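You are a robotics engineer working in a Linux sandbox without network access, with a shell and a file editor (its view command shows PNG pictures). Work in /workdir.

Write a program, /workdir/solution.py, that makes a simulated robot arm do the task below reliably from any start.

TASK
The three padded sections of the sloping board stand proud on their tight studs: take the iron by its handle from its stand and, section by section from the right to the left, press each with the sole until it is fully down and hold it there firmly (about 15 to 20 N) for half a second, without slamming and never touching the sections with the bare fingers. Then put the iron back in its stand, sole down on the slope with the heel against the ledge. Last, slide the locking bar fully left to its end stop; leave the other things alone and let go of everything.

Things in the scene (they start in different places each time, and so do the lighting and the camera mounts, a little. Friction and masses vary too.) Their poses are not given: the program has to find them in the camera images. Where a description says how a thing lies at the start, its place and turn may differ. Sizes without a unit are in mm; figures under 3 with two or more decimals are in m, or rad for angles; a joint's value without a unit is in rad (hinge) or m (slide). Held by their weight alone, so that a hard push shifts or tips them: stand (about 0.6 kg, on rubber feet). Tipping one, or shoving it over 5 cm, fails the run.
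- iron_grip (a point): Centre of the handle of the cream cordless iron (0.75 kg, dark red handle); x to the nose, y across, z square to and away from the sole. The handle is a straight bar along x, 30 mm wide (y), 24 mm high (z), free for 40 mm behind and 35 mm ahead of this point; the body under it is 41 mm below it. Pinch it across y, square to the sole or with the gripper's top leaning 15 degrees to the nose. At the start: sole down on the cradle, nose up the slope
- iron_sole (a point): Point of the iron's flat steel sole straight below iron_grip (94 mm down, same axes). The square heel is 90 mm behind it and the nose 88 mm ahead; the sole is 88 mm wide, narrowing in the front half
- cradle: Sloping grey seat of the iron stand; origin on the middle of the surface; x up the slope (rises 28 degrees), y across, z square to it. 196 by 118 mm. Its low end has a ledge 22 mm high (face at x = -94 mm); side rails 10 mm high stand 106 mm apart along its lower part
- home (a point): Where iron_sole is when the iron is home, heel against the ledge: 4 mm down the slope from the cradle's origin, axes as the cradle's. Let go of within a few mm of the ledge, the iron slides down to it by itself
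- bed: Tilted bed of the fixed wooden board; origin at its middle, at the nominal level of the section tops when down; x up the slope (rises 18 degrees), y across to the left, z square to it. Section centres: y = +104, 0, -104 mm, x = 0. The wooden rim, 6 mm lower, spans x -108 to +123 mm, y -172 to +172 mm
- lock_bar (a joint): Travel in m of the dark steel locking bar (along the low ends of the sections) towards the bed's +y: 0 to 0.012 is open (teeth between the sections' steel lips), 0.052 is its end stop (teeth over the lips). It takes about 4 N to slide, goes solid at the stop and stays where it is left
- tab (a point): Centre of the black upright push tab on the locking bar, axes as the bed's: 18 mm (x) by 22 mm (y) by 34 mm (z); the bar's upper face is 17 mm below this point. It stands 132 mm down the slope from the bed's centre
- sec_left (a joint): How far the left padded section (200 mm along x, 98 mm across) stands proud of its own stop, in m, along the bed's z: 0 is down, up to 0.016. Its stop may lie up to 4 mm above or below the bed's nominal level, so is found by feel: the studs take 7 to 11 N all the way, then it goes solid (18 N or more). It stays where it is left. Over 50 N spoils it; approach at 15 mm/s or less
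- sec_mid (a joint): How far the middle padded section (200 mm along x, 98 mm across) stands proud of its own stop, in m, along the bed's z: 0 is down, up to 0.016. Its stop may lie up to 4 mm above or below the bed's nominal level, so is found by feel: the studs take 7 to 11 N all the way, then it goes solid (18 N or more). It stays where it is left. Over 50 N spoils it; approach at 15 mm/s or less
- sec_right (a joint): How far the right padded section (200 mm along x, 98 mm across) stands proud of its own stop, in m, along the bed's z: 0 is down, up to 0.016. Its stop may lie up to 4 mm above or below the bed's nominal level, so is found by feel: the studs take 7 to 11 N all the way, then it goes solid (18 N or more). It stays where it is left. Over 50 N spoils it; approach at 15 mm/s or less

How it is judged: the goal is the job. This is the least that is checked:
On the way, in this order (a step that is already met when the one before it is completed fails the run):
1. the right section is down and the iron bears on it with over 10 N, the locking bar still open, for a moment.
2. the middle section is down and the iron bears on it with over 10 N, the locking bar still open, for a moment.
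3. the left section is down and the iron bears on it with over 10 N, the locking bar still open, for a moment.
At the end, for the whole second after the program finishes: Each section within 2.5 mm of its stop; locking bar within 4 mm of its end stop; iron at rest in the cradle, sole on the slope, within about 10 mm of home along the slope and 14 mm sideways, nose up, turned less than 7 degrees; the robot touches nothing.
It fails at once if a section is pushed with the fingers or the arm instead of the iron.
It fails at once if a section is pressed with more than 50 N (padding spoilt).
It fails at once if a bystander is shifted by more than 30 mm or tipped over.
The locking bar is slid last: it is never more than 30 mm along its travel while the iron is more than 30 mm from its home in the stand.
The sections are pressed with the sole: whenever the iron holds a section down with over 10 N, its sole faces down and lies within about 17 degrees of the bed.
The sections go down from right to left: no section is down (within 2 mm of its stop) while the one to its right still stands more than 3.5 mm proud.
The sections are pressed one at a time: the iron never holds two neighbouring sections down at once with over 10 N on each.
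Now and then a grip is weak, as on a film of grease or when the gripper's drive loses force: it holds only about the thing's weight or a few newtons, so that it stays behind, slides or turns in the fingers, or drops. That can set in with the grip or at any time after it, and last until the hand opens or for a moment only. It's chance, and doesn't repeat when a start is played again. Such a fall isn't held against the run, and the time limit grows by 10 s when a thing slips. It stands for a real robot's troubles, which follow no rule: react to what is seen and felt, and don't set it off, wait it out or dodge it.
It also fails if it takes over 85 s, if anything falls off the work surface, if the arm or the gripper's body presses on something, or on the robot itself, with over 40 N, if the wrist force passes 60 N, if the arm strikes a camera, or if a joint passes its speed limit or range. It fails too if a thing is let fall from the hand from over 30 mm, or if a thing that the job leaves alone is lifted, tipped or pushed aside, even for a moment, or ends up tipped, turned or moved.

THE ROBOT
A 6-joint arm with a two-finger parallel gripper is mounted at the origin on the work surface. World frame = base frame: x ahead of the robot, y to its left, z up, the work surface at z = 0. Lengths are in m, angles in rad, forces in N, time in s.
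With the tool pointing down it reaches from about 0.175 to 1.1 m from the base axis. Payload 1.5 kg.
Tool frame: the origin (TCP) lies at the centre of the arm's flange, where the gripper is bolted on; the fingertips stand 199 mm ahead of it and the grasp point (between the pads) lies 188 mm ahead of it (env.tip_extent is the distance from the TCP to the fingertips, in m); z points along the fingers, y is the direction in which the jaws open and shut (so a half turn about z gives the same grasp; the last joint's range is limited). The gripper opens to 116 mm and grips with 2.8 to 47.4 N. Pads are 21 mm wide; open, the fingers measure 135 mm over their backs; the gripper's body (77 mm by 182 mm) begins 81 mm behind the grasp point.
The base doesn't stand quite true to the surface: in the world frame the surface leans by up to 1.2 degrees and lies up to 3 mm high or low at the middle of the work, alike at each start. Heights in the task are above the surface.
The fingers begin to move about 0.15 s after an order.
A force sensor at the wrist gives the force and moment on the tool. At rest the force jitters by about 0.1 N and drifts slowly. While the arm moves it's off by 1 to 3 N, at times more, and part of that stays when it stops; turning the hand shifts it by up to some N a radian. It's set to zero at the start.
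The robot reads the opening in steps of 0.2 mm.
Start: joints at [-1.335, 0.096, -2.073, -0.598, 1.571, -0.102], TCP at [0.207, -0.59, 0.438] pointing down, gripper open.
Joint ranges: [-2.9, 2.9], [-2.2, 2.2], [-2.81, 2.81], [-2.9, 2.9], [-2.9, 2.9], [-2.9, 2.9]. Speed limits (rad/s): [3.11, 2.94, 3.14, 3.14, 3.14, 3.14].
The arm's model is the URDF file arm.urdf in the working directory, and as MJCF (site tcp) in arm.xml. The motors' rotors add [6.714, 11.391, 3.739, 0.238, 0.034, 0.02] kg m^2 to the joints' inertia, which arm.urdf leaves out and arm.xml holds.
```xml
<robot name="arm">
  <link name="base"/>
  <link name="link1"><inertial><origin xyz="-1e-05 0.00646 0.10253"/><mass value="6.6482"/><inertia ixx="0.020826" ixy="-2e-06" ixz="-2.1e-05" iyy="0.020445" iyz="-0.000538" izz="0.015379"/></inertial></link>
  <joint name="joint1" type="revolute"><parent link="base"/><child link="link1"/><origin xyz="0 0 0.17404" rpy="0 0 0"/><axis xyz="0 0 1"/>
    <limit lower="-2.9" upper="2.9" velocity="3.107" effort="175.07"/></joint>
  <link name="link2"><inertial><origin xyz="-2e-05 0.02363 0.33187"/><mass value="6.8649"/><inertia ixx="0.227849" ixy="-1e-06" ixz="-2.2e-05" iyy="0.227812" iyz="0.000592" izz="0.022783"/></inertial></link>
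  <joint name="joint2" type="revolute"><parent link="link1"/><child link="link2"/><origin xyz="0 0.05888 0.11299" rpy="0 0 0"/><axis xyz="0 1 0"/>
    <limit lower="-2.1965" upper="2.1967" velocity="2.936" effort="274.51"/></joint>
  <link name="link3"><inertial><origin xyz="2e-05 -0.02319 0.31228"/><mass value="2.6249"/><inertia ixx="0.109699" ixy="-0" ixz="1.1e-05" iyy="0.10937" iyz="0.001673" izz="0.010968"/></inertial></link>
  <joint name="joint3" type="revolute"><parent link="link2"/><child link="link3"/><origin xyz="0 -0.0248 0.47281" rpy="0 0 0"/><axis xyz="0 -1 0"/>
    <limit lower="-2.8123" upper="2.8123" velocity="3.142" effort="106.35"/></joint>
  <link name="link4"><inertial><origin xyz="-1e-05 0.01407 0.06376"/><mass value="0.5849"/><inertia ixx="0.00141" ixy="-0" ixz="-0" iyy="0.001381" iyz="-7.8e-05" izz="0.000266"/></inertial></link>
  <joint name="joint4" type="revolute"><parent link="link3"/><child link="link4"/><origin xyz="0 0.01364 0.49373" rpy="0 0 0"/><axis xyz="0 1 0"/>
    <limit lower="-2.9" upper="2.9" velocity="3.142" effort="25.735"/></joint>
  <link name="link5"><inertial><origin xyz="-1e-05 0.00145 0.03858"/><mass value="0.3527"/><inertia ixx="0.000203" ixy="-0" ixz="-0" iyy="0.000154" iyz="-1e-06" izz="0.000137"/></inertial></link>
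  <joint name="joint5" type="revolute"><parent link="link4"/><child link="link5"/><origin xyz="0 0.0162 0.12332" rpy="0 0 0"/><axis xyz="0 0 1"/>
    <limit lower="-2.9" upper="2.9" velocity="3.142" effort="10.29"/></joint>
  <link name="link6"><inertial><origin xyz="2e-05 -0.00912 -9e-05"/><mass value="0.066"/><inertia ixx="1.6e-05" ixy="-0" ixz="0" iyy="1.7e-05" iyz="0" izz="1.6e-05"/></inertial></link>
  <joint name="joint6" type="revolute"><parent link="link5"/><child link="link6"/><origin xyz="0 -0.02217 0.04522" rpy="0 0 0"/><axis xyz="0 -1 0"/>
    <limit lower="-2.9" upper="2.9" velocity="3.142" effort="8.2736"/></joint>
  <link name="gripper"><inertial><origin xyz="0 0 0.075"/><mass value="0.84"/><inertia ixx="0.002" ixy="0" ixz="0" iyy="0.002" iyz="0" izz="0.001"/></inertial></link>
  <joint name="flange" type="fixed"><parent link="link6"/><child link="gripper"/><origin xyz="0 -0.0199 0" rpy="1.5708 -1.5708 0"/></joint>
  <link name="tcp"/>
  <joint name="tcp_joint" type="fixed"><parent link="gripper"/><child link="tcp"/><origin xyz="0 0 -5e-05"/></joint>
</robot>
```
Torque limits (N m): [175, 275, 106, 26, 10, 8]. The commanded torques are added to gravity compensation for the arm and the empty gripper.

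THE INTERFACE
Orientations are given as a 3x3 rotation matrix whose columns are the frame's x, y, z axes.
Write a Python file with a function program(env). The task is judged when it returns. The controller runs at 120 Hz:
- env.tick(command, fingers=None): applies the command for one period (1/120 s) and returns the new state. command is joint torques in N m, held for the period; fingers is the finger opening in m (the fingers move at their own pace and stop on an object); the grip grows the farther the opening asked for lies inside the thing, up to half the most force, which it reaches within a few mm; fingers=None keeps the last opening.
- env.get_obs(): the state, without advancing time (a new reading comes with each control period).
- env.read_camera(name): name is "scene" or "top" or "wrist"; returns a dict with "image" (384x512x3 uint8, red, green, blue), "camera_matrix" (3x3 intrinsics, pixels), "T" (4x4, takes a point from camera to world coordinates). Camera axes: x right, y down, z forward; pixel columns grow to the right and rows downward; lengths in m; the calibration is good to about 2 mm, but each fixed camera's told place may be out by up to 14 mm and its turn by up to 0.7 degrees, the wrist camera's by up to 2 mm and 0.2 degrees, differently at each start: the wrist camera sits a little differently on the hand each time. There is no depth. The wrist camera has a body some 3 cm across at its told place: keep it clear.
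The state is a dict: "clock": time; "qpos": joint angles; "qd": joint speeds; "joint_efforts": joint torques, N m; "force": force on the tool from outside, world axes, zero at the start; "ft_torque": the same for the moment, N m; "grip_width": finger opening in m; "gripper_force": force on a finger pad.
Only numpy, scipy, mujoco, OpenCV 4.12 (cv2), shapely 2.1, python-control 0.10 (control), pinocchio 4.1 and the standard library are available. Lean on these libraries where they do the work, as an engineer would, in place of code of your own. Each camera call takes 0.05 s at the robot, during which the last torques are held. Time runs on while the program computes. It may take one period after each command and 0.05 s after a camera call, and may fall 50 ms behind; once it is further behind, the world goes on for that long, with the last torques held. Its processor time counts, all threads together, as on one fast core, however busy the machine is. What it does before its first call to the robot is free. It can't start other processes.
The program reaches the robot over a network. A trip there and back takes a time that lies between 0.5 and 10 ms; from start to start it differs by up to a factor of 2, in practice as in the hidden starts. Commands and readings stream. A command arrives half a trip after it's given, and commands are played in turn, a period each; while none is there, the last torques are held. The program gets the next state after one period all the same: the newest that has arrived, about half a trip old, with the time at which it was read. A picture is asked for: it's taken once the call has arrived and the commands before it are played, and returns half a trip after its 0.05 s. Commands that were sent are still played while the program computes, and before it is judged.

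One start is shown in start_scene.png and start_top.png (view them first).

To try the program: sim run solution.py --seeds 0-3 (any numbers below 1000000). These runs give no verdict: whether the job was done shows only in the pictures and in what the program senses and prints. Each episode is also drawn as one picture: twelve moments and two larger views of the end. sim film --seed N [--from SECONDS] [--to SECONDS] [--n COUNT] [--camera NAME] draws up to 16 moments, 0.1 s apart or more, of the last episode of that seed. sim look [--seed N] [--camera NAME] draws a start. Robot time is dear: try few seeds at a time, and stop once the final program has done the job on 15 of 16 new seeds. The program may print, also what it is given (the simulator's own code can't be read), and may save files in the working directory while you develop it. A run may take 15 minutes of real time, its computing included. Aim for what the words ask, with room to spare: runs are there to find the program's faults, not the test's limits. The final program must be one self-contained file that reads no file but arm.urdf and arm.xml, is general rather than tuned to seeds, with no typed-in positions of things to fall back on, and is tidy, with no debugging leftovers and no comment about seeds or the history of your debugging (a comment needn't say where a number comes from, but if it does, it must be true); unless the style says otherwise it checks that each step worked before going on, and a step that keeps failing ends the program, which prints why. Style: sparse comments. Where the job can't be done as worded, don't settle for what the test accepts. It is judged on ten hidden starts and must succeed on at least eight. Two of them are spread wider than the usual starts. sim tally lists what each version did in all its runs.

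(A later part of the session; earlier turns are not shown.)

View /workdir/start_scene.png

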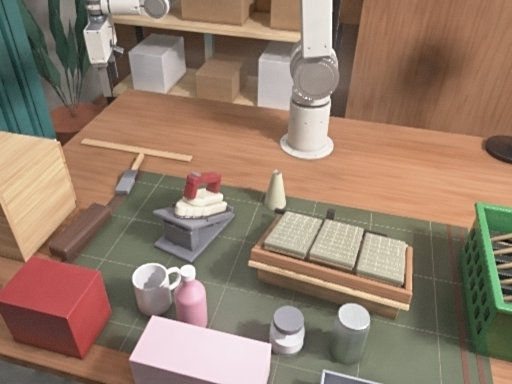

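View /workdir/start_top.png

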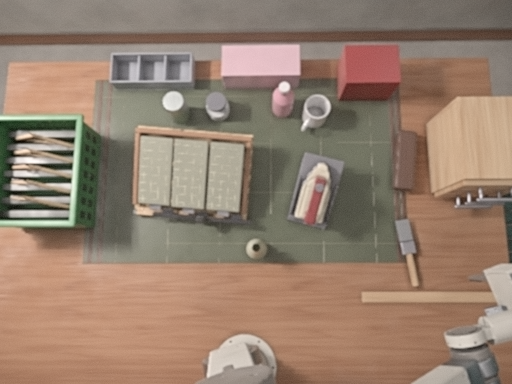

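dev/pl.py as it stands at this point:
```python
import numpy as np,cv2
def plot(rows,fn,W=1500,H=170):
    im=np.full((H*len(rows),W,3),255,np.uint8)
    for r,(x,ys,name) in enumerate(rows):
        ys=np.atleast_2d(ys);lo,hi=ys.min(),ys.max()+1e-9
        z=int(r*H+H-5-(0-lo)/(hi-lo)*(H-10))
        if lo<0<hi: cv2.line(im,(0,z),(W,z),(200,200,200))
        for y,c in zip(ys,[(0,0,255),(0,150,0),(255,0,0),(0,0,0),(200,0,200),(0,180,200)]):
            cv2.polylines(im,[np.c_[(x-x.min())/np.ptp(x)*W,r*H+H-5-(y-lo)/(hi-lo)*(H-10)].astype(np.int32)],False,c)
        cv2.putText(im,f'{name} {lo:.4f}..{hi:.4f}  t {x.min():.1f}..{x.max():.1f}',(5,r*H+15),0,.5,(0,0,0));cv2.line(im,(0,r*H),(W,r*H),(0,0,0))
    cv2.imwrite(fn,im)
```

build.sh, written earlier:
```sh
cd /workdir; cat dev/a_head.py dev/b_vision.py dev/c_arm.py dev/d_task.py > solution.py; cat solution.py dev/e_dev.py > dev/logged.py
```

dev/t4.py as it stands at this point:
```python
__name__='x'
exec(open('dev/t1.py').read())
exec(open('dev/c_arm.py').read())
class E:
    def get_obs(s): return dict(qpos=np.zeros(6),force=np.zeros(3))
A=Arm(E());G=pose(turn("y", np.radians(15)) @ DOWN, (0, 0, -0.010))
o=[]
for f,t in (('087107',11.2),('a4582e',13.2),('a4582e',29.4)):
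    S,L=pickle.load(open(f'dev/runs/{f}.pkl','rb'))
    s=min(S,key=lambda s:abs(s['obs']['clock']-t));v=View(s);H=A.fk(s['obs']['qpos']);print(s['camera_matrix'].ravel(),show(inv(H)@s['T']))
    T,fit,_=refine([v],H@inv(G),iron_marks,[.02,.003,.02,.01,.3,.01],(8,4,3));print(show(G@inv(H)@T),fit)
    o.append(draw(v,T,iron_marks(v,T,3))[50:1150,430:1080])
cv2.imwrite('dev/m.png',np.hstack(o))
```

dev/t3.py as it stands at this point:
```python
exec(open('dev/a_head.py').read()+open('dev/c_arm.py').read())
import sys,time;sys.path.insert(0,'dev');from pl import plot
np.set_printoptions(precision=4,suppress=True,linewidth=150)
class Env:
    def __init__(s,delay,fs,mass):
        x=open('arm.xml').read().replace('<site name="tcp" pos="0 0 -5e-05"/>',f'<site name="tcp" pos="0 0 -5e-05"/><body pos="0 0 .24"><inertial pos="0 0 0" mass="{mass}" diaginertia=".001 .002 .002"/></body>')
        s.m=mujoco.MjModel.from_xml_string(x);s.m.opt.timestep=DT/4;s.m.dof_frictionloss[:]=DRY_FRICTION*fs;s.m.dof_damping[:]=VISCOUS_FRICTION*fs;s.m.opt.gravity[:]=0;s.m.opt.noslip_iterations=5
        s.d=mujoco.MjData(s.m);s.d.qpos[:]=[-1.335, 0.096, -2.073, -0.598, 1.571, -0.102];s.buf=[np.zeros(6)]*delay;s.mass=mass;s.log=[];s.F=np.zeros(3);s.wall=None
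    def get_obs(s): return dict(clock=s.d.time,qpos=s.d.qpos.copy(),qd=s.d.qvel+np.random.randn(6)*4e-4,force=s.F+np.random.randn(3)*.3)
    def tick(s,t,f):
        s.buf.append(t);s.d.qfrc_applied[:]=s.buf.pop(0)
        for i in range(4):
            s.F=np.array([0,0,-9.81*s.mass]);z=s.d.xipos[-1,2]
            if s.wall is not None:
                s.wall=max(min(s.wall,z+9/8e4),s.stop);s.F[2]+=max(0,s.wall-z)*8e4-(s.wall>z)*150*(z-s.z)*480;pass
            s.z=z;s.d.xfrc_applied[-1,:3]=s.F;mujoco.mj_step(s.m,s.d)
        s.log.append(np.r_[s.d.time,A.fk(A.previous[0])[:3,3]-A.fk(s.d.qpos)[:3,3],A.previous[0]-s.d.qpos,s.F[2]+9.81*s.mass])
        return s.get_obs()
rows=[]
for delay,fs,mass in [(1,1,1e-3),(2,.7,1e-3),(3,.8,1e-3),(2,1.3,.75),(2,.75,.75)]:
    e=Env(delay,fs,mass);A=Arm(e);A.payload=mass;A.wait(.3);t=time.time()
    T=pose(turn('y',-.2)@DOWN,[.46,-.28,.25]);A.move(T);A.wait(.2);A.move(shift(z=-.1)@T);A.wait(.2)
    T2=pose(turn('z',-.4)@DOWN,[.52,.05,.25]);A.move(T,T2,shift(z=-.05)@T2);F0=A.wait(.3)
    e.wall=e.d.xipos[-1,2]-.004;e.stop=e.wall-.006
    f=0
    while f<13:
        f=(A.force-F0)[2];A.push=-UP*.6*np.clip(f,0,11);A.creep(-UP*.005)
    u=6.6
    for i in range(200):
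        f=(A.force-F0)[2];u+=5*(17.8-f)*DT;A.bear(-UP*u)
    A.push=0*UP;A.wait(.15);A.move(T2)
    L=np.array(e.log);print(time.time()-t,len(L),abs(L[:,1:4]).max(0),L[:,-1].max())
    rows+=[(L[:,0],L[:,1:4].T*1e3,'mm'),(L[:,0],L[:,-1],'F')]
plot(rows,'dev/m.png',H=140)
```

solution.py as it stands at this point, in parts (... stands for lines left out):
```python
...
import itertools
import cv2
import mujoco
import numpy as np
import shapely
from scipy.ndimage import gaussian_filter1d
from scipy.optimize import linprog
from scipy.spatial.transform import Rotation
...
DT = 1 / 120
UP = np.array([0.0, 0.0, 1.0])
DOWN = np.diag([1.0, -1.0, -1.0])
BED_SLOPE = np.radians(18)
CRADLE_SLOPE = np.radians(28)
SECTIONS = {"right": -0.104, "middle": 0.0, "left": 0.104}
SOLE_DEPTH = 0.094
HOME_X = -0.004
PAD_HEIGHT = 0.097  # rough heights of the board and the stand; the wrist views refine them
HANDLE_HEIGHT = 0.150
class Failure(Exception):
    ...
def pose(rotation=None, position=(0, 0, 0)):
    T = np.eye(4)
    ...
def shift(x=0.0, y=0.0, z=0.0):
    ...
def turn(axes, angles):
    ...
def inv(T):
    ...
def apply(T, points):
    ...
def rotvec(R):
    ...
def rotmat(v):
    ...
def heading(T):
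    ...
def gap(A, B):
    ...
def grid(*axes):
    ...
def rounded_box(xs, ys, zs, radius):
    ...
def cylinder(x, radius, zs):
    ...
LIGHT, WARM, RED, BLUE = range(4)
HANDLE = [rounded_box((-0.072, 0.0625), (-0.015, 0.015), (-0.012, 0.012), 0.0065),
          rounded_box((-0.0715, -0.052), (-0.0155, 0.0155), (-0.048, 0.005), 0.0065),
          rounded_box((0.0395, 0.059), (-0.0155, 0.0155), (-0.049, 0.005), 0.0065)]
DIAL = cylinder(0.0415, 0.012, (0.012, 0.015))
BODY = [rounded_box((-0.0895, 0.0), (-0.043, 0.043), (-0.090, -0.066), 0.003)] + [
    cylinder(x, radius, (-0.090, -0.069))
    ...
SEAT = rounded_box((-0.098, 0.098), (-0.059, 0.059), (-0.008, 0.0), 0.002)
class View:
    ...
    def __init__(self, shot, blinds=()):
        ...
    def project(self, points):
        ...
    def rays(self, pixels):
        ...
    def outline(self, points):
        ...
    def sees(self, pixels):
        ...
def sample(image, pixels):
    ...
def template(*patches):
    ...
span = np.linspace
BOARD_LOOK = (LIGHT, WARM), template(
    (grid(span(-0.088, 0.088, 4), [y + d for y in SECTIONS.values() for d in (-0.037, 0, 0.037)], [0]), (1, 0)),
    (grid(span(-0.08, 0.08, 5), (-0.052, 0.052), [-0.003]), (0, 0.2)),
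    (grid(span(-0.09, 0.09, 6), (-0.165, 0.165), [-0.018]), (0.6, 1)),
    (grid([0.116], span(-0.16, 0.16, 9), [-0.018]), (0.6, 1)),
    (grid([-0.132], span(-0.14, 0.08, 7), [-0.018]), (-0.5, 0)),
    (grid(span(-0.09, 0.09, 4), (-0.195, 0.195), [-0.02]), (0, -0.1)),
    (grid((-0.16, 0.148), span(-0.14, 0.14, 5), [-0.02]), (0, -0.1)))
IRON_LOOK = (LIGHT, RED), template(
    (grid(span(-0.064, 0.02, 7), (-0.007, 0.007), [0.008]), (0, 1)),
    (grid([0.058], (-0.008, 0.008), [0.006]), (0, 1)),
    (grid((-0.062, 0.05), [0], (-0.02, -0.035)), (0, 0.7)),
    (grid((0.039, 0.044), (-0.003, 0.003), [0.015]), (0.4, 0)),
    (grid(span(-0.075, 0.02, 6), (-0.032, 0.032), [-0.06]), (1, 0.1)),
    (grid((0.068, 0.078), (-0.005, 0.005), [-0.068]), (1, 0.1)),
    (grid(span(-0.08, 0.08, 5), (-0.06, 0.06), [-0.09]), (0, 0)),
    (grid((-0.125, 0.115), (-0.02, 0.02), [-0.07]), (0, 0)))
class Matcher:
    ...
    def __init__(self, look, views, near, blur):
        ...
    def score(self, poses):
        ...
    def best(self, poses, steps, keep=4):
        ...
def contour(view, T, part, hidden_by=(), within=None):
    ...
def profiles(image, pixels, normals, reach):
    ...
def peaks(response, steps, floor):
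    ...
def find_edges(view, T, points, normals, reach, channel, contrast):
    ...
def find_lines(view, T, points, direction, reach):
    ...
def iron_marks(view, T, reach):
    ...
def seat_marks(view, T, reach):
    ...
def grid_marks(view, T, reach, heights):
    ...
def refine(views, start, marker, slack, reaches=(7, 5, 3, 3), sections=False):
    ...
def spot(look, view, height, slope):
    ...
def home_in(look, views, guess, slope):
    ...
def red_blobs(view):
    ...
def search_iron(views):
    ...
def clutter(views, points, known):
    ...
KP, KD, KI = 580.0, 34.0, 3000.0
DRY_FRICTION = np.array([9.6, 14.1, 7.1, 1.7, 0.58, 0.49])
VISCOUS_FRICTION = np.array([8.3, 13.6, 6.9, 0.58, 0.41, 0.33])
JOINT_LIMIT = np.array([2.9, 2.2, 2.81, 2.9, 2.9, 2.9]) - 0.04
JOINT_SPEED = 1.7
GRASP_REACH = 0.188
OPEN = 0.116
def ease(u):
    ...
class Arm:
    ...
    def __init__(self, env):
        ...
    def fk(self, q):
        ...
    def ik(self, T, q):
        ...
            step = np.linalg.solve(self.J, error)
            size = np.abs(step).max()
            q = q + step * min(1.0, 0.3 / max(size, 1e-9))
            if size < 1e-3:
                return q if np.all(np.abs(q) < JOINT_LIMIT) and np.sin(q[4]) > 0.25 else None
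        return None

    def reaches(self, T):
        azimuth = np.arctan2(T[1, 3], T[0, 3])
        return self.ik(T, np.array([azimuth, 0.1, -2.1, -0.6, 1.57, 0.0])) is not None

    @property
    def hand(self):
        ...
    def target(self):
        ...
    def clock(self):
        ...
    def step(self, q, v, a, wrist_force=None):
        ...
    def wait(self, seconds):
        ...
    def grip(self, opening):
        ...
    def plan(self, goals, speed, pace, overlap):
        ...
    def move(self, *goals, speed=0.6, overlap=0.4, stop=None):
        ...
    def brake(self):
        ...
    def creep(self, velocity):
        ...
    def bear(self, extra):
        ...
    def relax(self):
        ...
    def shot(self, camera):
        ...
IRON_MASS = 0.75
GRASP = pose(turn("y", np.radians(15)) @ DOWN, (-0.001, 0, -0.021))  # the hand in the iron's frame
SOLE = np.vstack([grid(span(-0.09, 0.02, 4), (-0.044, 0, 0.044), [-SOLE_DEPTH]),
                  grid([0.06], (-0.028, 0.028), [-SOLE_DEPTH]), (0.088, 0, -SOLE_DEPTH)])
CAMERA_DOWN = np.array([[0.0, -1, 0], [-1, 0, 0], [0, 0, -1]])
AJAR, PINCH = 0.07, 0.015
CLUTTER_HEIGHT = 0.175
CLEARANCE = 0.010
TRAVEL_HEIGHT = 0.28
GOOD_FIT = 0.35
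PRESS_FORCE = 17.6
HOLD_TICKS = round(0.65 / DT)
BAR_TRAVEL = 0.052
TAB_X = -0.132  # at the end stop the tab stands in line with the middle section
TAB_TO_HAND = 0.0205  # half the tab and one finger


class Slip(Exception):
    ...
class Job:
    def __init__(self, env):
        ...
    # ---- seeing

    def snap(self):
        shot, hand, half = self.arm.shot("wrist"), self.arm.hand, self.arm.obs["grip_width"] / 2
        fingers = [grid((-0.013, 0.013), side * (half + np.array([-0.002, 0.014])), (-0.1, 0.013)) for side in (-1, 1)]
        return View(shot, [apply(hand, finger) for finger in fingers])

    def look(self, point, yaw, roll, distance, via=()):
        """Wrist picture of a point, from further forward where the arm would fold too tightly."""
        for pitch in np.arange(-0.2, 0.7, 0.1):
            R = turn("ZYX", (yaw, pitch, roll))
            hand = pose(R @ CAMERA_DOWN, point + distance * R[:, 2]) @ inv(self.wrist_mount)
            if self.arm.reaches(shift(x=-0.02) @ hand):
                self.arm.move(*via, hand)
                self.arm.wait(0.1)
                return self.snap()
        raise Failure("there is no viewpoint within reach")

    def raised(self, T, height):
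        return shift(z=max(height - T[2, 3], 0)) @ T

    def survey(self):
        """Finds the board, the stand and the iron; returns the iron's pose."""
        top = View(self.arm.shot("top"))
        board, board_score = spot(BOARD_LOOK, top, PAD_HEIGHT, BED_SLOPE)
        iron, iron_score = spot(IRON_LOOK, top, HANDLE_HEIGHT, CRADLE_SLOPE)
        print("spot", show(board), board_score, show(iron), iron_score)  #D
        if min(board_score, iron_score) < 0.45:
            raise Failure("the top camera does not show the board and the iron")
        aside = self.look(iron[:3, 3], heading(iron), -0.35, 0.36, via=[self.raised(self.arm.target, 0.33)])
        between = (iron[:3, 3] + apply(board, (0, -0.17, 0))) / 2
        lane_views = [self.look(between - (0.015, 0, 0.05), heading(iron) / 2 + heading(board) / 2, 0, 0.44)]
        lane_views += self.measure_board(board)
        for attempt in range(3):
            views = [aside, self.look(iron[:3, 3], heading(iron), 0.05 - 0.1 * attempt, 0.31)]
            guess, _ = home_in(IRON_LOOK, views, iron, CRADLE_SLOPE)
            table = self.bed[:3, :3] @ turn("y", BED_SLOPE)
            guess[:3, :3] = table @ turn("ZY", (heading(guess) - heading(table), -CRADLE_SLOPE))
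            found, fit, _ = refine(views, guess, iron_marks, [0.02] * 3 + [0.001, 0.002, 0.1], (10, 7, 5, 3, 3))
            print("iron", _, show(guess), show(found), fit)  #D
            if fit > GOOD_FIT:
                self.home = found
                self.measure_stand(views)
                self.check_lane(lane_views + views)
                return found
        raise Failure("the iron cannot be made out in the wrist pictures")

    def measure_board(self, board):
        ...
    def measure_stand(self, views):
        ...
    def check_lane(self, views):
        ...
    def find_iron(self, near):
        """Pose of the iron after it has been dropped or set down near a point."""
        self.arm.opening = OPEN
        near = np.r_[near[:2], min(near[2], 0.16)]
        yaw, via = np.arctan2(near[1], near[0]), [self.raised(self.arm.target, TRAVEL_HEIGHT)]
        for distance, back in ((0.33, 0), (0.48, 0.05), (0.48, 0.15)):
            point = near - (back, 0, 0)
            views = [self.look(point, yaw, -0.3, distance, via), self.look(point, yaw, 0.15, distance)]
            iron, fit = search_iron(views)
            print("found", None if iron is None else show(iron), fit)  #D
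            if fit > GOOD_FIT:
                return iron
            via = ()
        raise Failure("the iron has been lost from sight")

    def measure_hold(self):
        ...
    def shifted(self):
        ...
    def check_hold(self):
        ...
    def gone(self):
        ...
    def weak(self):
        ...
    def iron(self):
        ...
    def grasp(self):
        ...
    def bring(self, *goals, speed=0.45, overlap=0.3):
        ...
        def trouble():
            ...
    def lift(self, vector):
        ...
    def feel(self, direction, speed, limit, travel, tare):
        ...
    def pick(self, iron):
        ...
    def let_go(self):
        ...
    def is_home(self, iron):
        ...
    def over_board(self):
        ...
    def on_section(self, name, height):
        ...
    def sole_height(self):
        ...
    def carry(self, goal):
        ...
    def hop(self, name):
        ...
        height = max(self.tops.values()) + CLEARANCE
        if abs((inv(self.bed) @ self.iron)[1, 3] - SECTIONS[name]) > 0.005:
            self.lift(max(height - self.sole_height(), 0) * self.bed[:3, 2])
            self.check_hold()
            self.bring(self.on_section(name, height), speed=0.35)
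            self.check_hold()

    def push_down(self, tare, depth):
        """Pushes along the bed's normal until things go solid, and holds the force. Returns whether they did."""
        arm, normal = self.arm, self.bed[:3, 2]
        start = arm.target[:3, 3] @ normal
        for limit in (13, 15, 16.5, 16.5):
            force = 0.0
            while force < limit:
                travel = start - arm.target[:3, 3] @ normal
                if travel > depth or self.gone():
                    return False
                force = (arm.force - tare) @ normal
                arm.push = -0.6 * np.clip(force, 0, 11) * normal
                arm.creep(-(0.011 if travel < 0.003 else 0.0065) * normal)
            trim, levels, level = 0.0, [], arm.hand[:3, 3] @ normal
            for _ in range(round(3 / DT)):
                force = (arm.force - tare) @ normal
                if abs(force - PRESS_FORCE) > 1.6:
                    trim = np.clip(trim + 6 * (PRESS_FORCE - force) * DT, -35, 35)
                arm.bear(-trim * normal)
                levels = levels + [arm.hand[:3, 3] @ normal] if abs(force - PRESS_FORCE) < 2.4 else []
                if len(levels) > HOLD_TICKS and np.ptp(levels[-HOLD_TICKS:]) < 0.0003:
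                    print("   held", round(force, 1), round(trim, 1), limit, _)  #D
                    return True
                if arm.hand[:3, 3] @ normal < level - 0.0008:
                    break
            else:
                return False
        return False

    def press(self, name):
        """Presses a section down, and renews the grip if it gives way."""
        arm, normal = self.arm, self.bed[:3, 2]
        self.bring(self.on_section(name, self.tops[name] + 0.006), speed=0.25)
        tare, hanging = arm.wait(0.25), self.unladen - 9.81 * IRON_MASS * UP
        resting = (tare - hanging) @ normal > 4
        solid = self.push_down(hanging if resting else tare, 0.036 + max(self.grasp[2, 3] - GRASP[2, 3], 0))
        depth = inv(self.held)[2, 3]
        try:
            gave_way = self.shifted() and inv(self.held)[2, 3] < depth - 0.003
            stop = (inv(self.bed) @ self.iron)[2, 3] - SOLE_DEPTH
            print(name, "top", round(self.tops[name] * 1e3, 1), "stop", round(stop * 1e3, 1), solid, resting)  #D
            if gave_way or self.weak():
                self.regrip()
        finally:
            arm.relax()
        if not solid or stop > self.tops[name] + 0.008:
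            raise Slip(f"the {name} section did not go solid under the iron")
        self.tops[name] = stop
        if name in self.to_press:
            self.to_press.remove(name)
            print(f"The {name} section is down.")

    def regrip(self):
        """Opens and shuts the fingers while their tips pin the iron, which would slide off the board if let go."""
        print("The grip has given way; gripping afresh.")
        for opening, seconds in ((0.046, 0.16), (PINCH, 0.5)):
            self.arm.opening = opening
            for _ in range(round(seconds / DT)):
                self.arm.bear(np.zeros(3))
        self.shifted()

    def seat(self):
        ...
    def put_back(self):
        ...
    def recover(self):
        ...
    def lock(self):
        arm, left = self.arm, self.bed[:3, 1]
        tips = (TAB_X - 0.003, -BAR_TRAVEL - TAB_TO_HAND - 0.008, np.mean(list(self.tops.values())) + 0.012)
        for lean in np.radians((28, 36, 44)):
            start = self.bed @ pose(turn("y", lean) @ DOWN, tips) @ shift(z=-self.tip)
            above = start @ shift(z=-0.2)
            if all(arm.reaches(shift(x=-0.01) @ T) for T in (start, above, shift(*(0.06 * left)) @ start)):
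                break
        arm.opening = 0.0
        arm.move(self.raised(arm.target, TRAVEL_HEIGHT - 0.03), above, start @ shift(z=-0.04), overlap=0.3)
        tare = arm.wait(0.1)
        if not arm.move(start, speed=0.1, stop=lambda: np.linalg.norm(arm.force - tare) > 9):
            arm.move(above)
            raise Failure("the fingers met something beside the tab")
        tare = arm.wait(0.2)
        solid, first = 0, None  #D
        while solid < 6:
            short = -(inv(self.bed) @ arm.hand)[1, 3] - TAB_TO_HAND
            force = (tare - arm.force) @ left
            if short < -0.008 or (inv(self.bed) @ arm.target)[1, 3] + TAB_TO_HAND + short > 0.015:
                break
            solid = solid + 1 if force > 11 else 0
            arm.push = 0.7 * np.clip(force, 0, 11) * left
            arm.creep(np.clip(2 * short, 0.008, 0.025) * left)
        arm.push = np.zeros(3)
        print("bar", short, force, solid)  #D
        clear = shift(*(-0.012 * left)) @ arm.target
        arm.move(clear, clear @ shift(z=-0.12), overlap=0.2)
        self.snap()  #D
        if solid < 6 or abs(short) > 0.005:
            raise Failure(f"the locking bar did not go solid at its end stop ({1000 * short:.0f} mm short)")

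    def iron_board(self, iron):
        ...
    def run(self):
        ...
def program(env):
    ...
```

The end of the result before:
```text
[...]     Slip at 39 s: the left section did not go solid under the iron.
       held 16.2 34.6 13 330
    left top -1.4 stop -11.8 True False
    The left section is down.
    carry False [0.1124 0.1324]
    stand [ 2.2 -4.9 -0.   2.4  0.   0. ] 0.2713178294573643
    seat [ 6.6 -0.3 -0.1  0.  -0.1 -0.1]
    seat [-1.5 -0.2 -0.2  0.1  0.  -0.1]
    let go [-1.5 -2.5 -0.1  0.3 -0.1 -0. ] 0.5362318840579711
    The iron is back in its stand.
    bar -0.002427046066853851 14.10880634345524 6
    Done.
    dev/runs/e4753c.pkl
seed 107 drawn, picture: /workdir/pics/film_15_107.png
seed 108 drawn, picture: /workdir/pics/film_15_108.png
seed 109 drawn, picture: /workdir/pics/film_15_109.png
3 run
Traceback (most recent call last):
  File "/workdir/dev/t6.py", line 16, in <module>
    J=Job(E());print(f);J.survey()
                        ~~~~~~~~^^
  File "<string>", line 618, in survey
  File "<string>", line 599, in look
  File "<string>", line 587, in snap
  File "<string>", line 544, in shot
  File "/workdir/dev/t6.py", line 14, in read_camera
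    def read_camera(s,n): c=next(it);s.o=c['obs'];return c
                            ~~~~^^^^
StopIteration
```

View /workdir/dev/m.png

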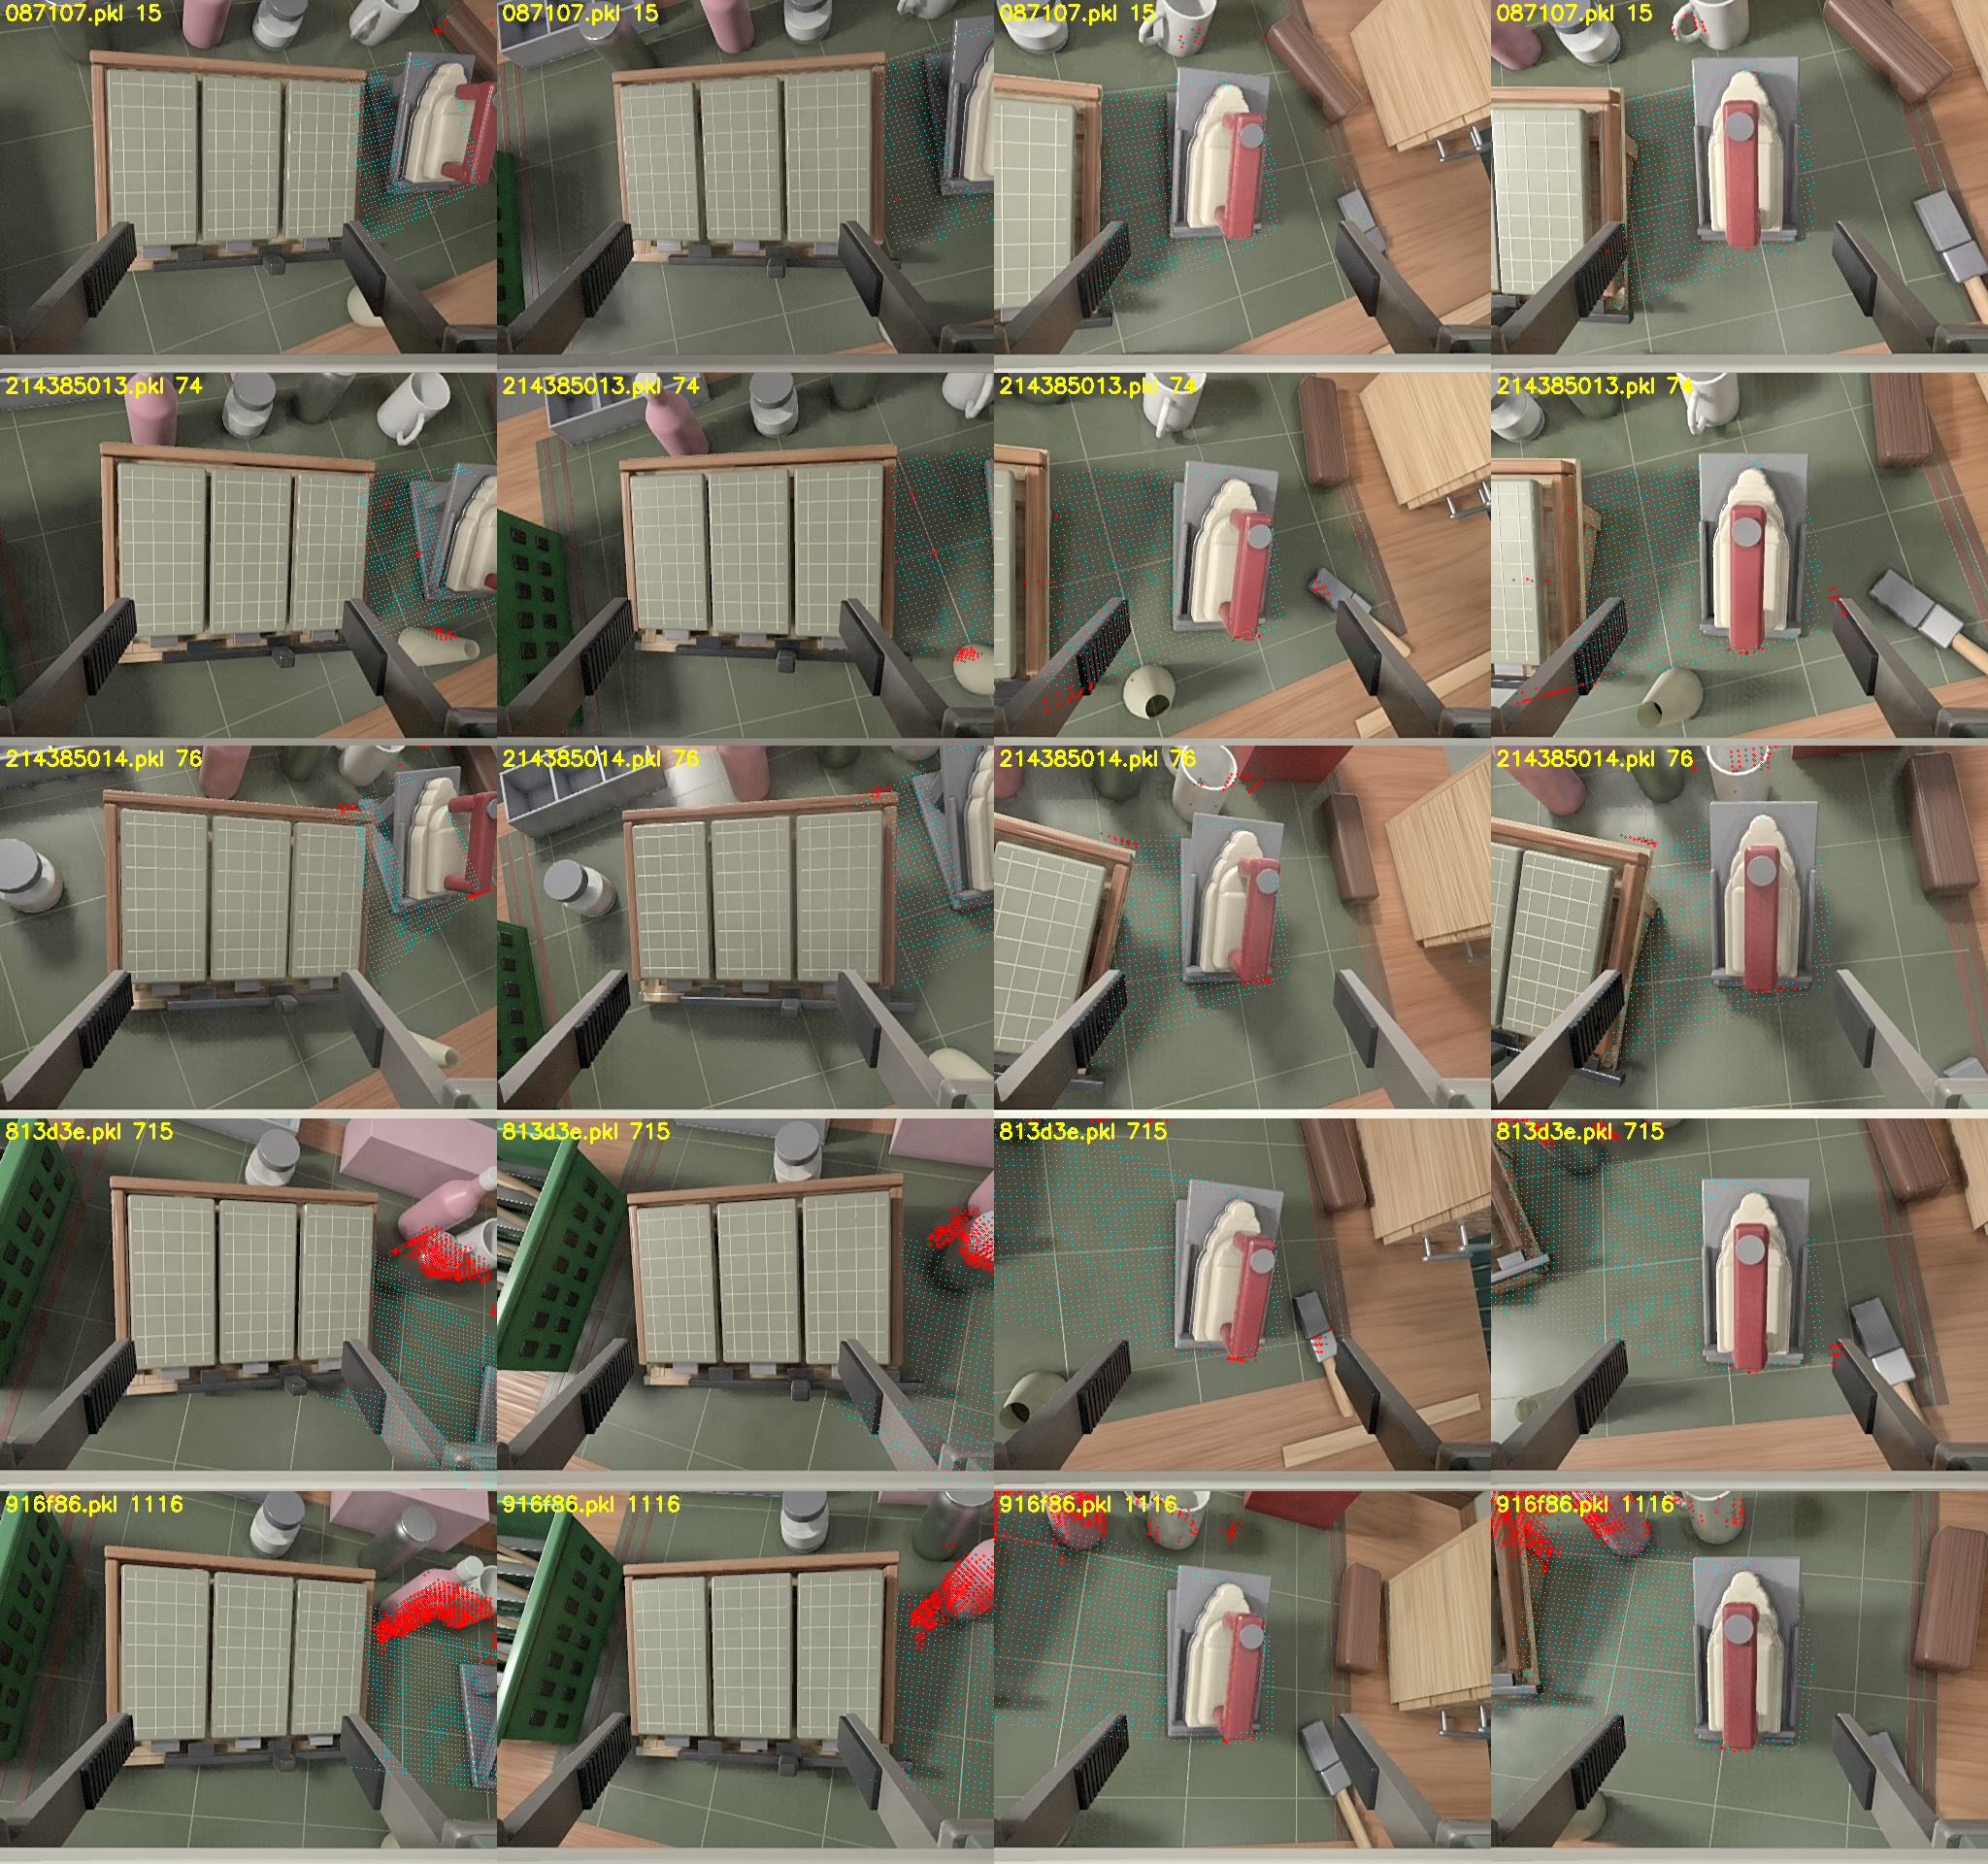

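```bash
cd /workdir; export OMP_NUM_THREADS=1; python - <<'E'
s=open('dev/c_arm.py').read()
def between(a,b,new):
    global s
    i=s.index(a);j=s.index(b,i);s=s[:i]+new+s[j:]
between("    def bear(","    def relax",'''    def bear(self, knock=np.zeros(3)):
        """One period of bearing on something, stuck in the joints' friction; a knock nudges them on."""
        self.step(self.q, np.zeros(6), np.zeros(6), knock)

''')
between("    def step(","    def wait(",'''    def step(self, q, v, a, knock=None):
        self.data.qpos[:], self.data.qvel[:] = q, v
        mujoco.mj_forward(self.model, self.data)
        mujoco.mj_fullM(self.model, self.data, self.inertia)
        mujoco.mj_jacSite(self.model, self.data, self.J[:3], self.J[3:], 0)
        error, rate = self.previous[0] - self.obs["qpos"], self.previous[1] - self.obs["qd"]
        self.effort += 0.15 * (self.payload * (self.J[:3] @ a + 9.81 * UP) + self.push - self.effort)
        if knock is None:
            self.integral = np.clip(self.integral + np.where(np.abs(error) > 5e-5, error, 0) * DT, -0.01, 0.01)
            self.sliding = np.clip(v / 0.004 + 0.4 * np.clip(error / 0.001, -1, 1), -1, 1)
            damping, friction, effort = KD, 0.9, self.effort
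        else:
            damping, friction, effort = KD / 3, 0.45, self.effort + knock
        torque = (self.inertia @ (a + KP * error + damping * rate + KI * self.integral) + self.data.qfrc_bias
                  + friction * DRY_FRICTION * self.sliding + VISCOUS_FRICTION * v + self.J[:3].T @ effort)
        self.previous, self.q, self.v = (self.q, self.v), q, v
        self.obs = self.env.tick(torque, self.opening)
        self.force += 0.35 * (self.obs["force"] - self.force)

''')
between("    def reaches(","    @property",'''    def joints_for(self, T):
        return self.ik(T, np.array([np.arctan2(T[1, 3], T[0, 3]), 0.1, -2.1, -0.6, 1.57, 0.0]))

    def reaches(self, T):
        return self.joints_for(T) is not None

''')
between("    def move(","    def brake",'''    def follow(self, path, stop=None):
        speeds = np.gradient(path, DT, axis=0)
        for q, v, a in zip(path, speeds, np.gradient(speeds, DT, axis=0)):
            self.step(q, v, a)
            if stop and stop():
                self.brake()
                return False
        self.wait(0.05)
        return True

    def move(self, *goals, speed=0.6, overlap=0.4, stop=None):
        """Moves through the goals. Brakes and returns False as soon as stop() is true."""
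        path = self.plan(goals, speed, 1.0, overlap)
        excess = np.abs(np.diff(path, axis=0)).max() / DT / JOINT_SPEED
        return self.follow(self.plan(goals, speed, excess, overlap) if excess > 1 else path, stop)

    def swing(self, goal):
        """Joint-space move, for use high above the table."""
        q = self.joints_for(goal)
        if q is None:
            raise Failure(f"the arm cannot reach {np.round(goal[:3, 3], 3)}")
        size = np.abs(q - self.q).max()
        duration = max(1.875 * size / JOINT_SPEED, np.sqrt(1.2 * size), 0.3)
        self.follow(self.q + ease(np.arange(-DT, duration + 2 * DT, DT) / duration)[:, None] * (q - self.q))

''')
open('dev/c_arm.py','w').write(s)
s=open('dev/d_task.py').read()
between("    def push_down(","    def press(",'''    def push_down(self, tare, depth):
        """Pushes along the bed's normal until things go solid, and holds the force. Returns whether they did."""
        arm, normal = self.arm, self.bed[:3, 2]
        start = arm.target[:3, 3] @ normal
        for limit in (13, 15, 16.5, 16.5):
            force = 0.0
            while force < limit:
                travel = start - arm.target[:3, 3] @ normal
                if travel > depth or self.gone():
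                    return False
                force = (arm.force - tare) @ normal
                arm.push = -0.6 * np.clip(force, 0, 11) * normal
                arm.creep(-(0.011 if travel < 0.003 else 0.0065) * normal)
            if self.hold_force(tare):
                return True
        return False

    def hold_force(self, tare):
        """Brings the force to its mark and holds it. False if the thing under the hand still yields.

        A steady push would break the joints free in jerks of some 10 N, so they are nudged by knocks of one period.
        """
        arm, normal = self.arm, self.bed[:3, 2]
        level, before = arm.hand[:3, 3] @ normal, None
        knocks, steady = {1: 8.0, -1: 20.0}, 0.0
        for _ in range(60):
            for _ in range(7):
                arm.bear()
            lack = PRESS_FORCE - (arm.force - tare) @ normal
            if arm.hand[:3, 3] @ normal < level - 0.0006:
                return False
            steady = steady + 8 * DT if abs(lack) < 1.9 else 0.0
            if steady > HOLD_TIME:
                print("   held", round(PRESS_FORCE - lack, 1), knocks)  #D
                return True
            way = int(np.sign(lack)) if abs(lack) > (1.9 if steady > 0.1 else 1.0) else 0
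            if way and (before is None or abs(lack - before) < 0.6):
                knocks[way] = min(knocks[way] + 3, 100)
            arm.bear(-way * knocks.get(way, 0) * normal)
            before = lack
        return False

''')
s=s.replace("HOLD_TICKS = round(0.65 / DT)","HOLD_TIME = 0.7").replace("self.arm.bear(np.zeros(3))","self.arm.bear()")
s=s.replace("def look(self, point, yaw, roll, distance, via=()):","def look(self, point, yaw, roll, distance):").replace("self.arm.move(*via, hand)","self.arm.swing(hand)")
between("    def raised(","    def survey",'''    def rise(self, height):
        now = self.arm.target
        if now[2, 3] < height:
            self.arm.move(shift(z=height - now[2, 3]) @ now)

''')
s=s.replace("        aside = self.look(iron[:3, 3], heading(iron), -0.35, 0.36, via=[self.raised(self.arm.target, 0.33)])","        self.rise(0.33)\n        aside = self.look(iron[:3, 3], heading(iron), -0.35, 0.36)")
s=s.replace("        yaw, via = np.arctan2(near[1], near[0]), [self.raised(self.arm.target, TRAVEL_HEIGHT)]\n","        yaw = np.arctan2(near[1], near[0])\n        self.rise(TRAVEL_HEIGHT)\n").replace("-0.3, distance, via)","-0.3, distance)").replace("            via = ()\n","")
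s=s.replace("        arm.move(self.raised(arm.target, TRAVEL_HEIGHT - 0.03), above, start @ shift(z=-0.04), overlap=0.3)\n","        self.rise(TRAVEL_HEIGHT - 0.02)\n        arm.swing(above)\n        arm.move(start @ shift(z=-0.04))\n")
open('dev/d_task.py','w').write(s)
E
sh dev/build.sh; cat > dev/t7.py <<'E'
exec(open('solution.py').read())
import sys,time;sys.path.insert(0,'dev');from pl import plot
N=turn('y',-BED_SLOPE)[:,2]
class Env:
    tip_extent=.1993
    def __init__(s,delay,fs,st,k,q):
        x=open('arm.xml').read().replace('<site name="tcp" pos="0 0 -5e-05"/>',f'<site name="tcp" pos="0 0 -5e-05"/><body pos="0 0 .25"><inertial pos="0 0 0" mass=".75" diaginertia=".001 .002 .002"/></body>')
        s.m=mujoco.MjModel.from_xml_string(x);s.m.opt.timestep=DT/16;s.m.dof_damping[:]=VISCOUS_FRICTION*fs;s.m.opt.gravity[:]=0;s.m.opt.noslip_iterations=5;s.m.dof_frictionloss[:]=DRY_FRICTION
        s.d=mujoco.MjData(s.m);s.d.qpos[:]=q;mujoco.mj_forward(s.m,s.d);s.buf=[np.zeros(6)]*delay;s.log=[];s.F=np.zeros(3);s.fs,s.st,s.k=fs,st,k
        s.p=s.d.xipos[-1].copy();s.wall=s.p@N-.004;s.stop=s.wall-.005
    def get_obs(s): return dict(clock=s.d.time,qpos=s.d.qpos.copy(),qd=s.d.qvel+np.random.randn(6)*4e-4,force=s.F+np.random.randn(3)*.12,grip_width=.03)
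    def tick(s,t,f):
        s.buf.append(t);s.d.qfrc_applied[:]=s.buf.pop(0)
        for i in range(16):
            s.m.dof_frictionloss[:]=DRY_FRICTION*s.fs*(1+s.st*np.exp(-(s.d.qvel/.001)**2))
            p=s.d.xipos[-1].copy();v=(p-s.p)*16/DT;s.p=p;z=p@N
            s.wall=max(min(s.wall,z+7/s.k),s.stop);f=max(0,(s.wall-z)*s.k-300*(v@N)) if s.wall>z else 0
            vt=v-N*(v@N);s.F=np.array([0,0,-7.36])+f*N-.2*f*vt/(np.linalg.norm(vt)+1e-3)
            s.d.xfrc_applied[-1,:3]=s.F;mujoco.mj_step(s.m,s.d)
        s.log.append([s.d.time,f]);return s.get_obs()
rows=[]
for x,delay,fs,st,k in [(.55,1,1,.25,1.2e5),(.5,2,1,.25,1.2e5),(.65,2,.8,.4,1.5e5),(.6,1,1.25,.4,2e5),(.47,1,1,.1,5e4),(.55,2,1.3,.25,5e4),(.6,2,.75,.0,1e5)]:
    e=Env(delay,fs,st,k,np.zeros(6));q=Arm(e).joints_for(pose(turn('y',-.05)@DOWN,[x,.1,.17]));e=Env(delay,fs,st,k,q)
    J=Job.__new__(Job);J.arm=A=Arm(e);J.bed=pose(turn('y',-BED_SLOPE));A.payload=.75;tare=A.wait(.4)
    print(J.push_down(tare,.03));L=np.array(e.log);rows.append((L[:,0],L[:,1],'F'))
plot(rows,'dev/m.png',H=140)
E
python dev/t7.py
```

View /workdir/dev/m.png

```text
   held 17.2 {1: 29.0, -1: 23.0}
True
   held 16.4 {1: 29.0, -1: 23.0}
True
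   held 16.5 {1: 26.0, -1: 20.0}
True
   held 17.3 {1: 32.0, -1: 20.0}
True
   held 18.5 {1: 8.0, -1: 23.0}
True
   held 16.9 {1: 8.0, -1: 23.0}
True
   held 15.9 {1: 8.0, -1: 23.0}
True
```

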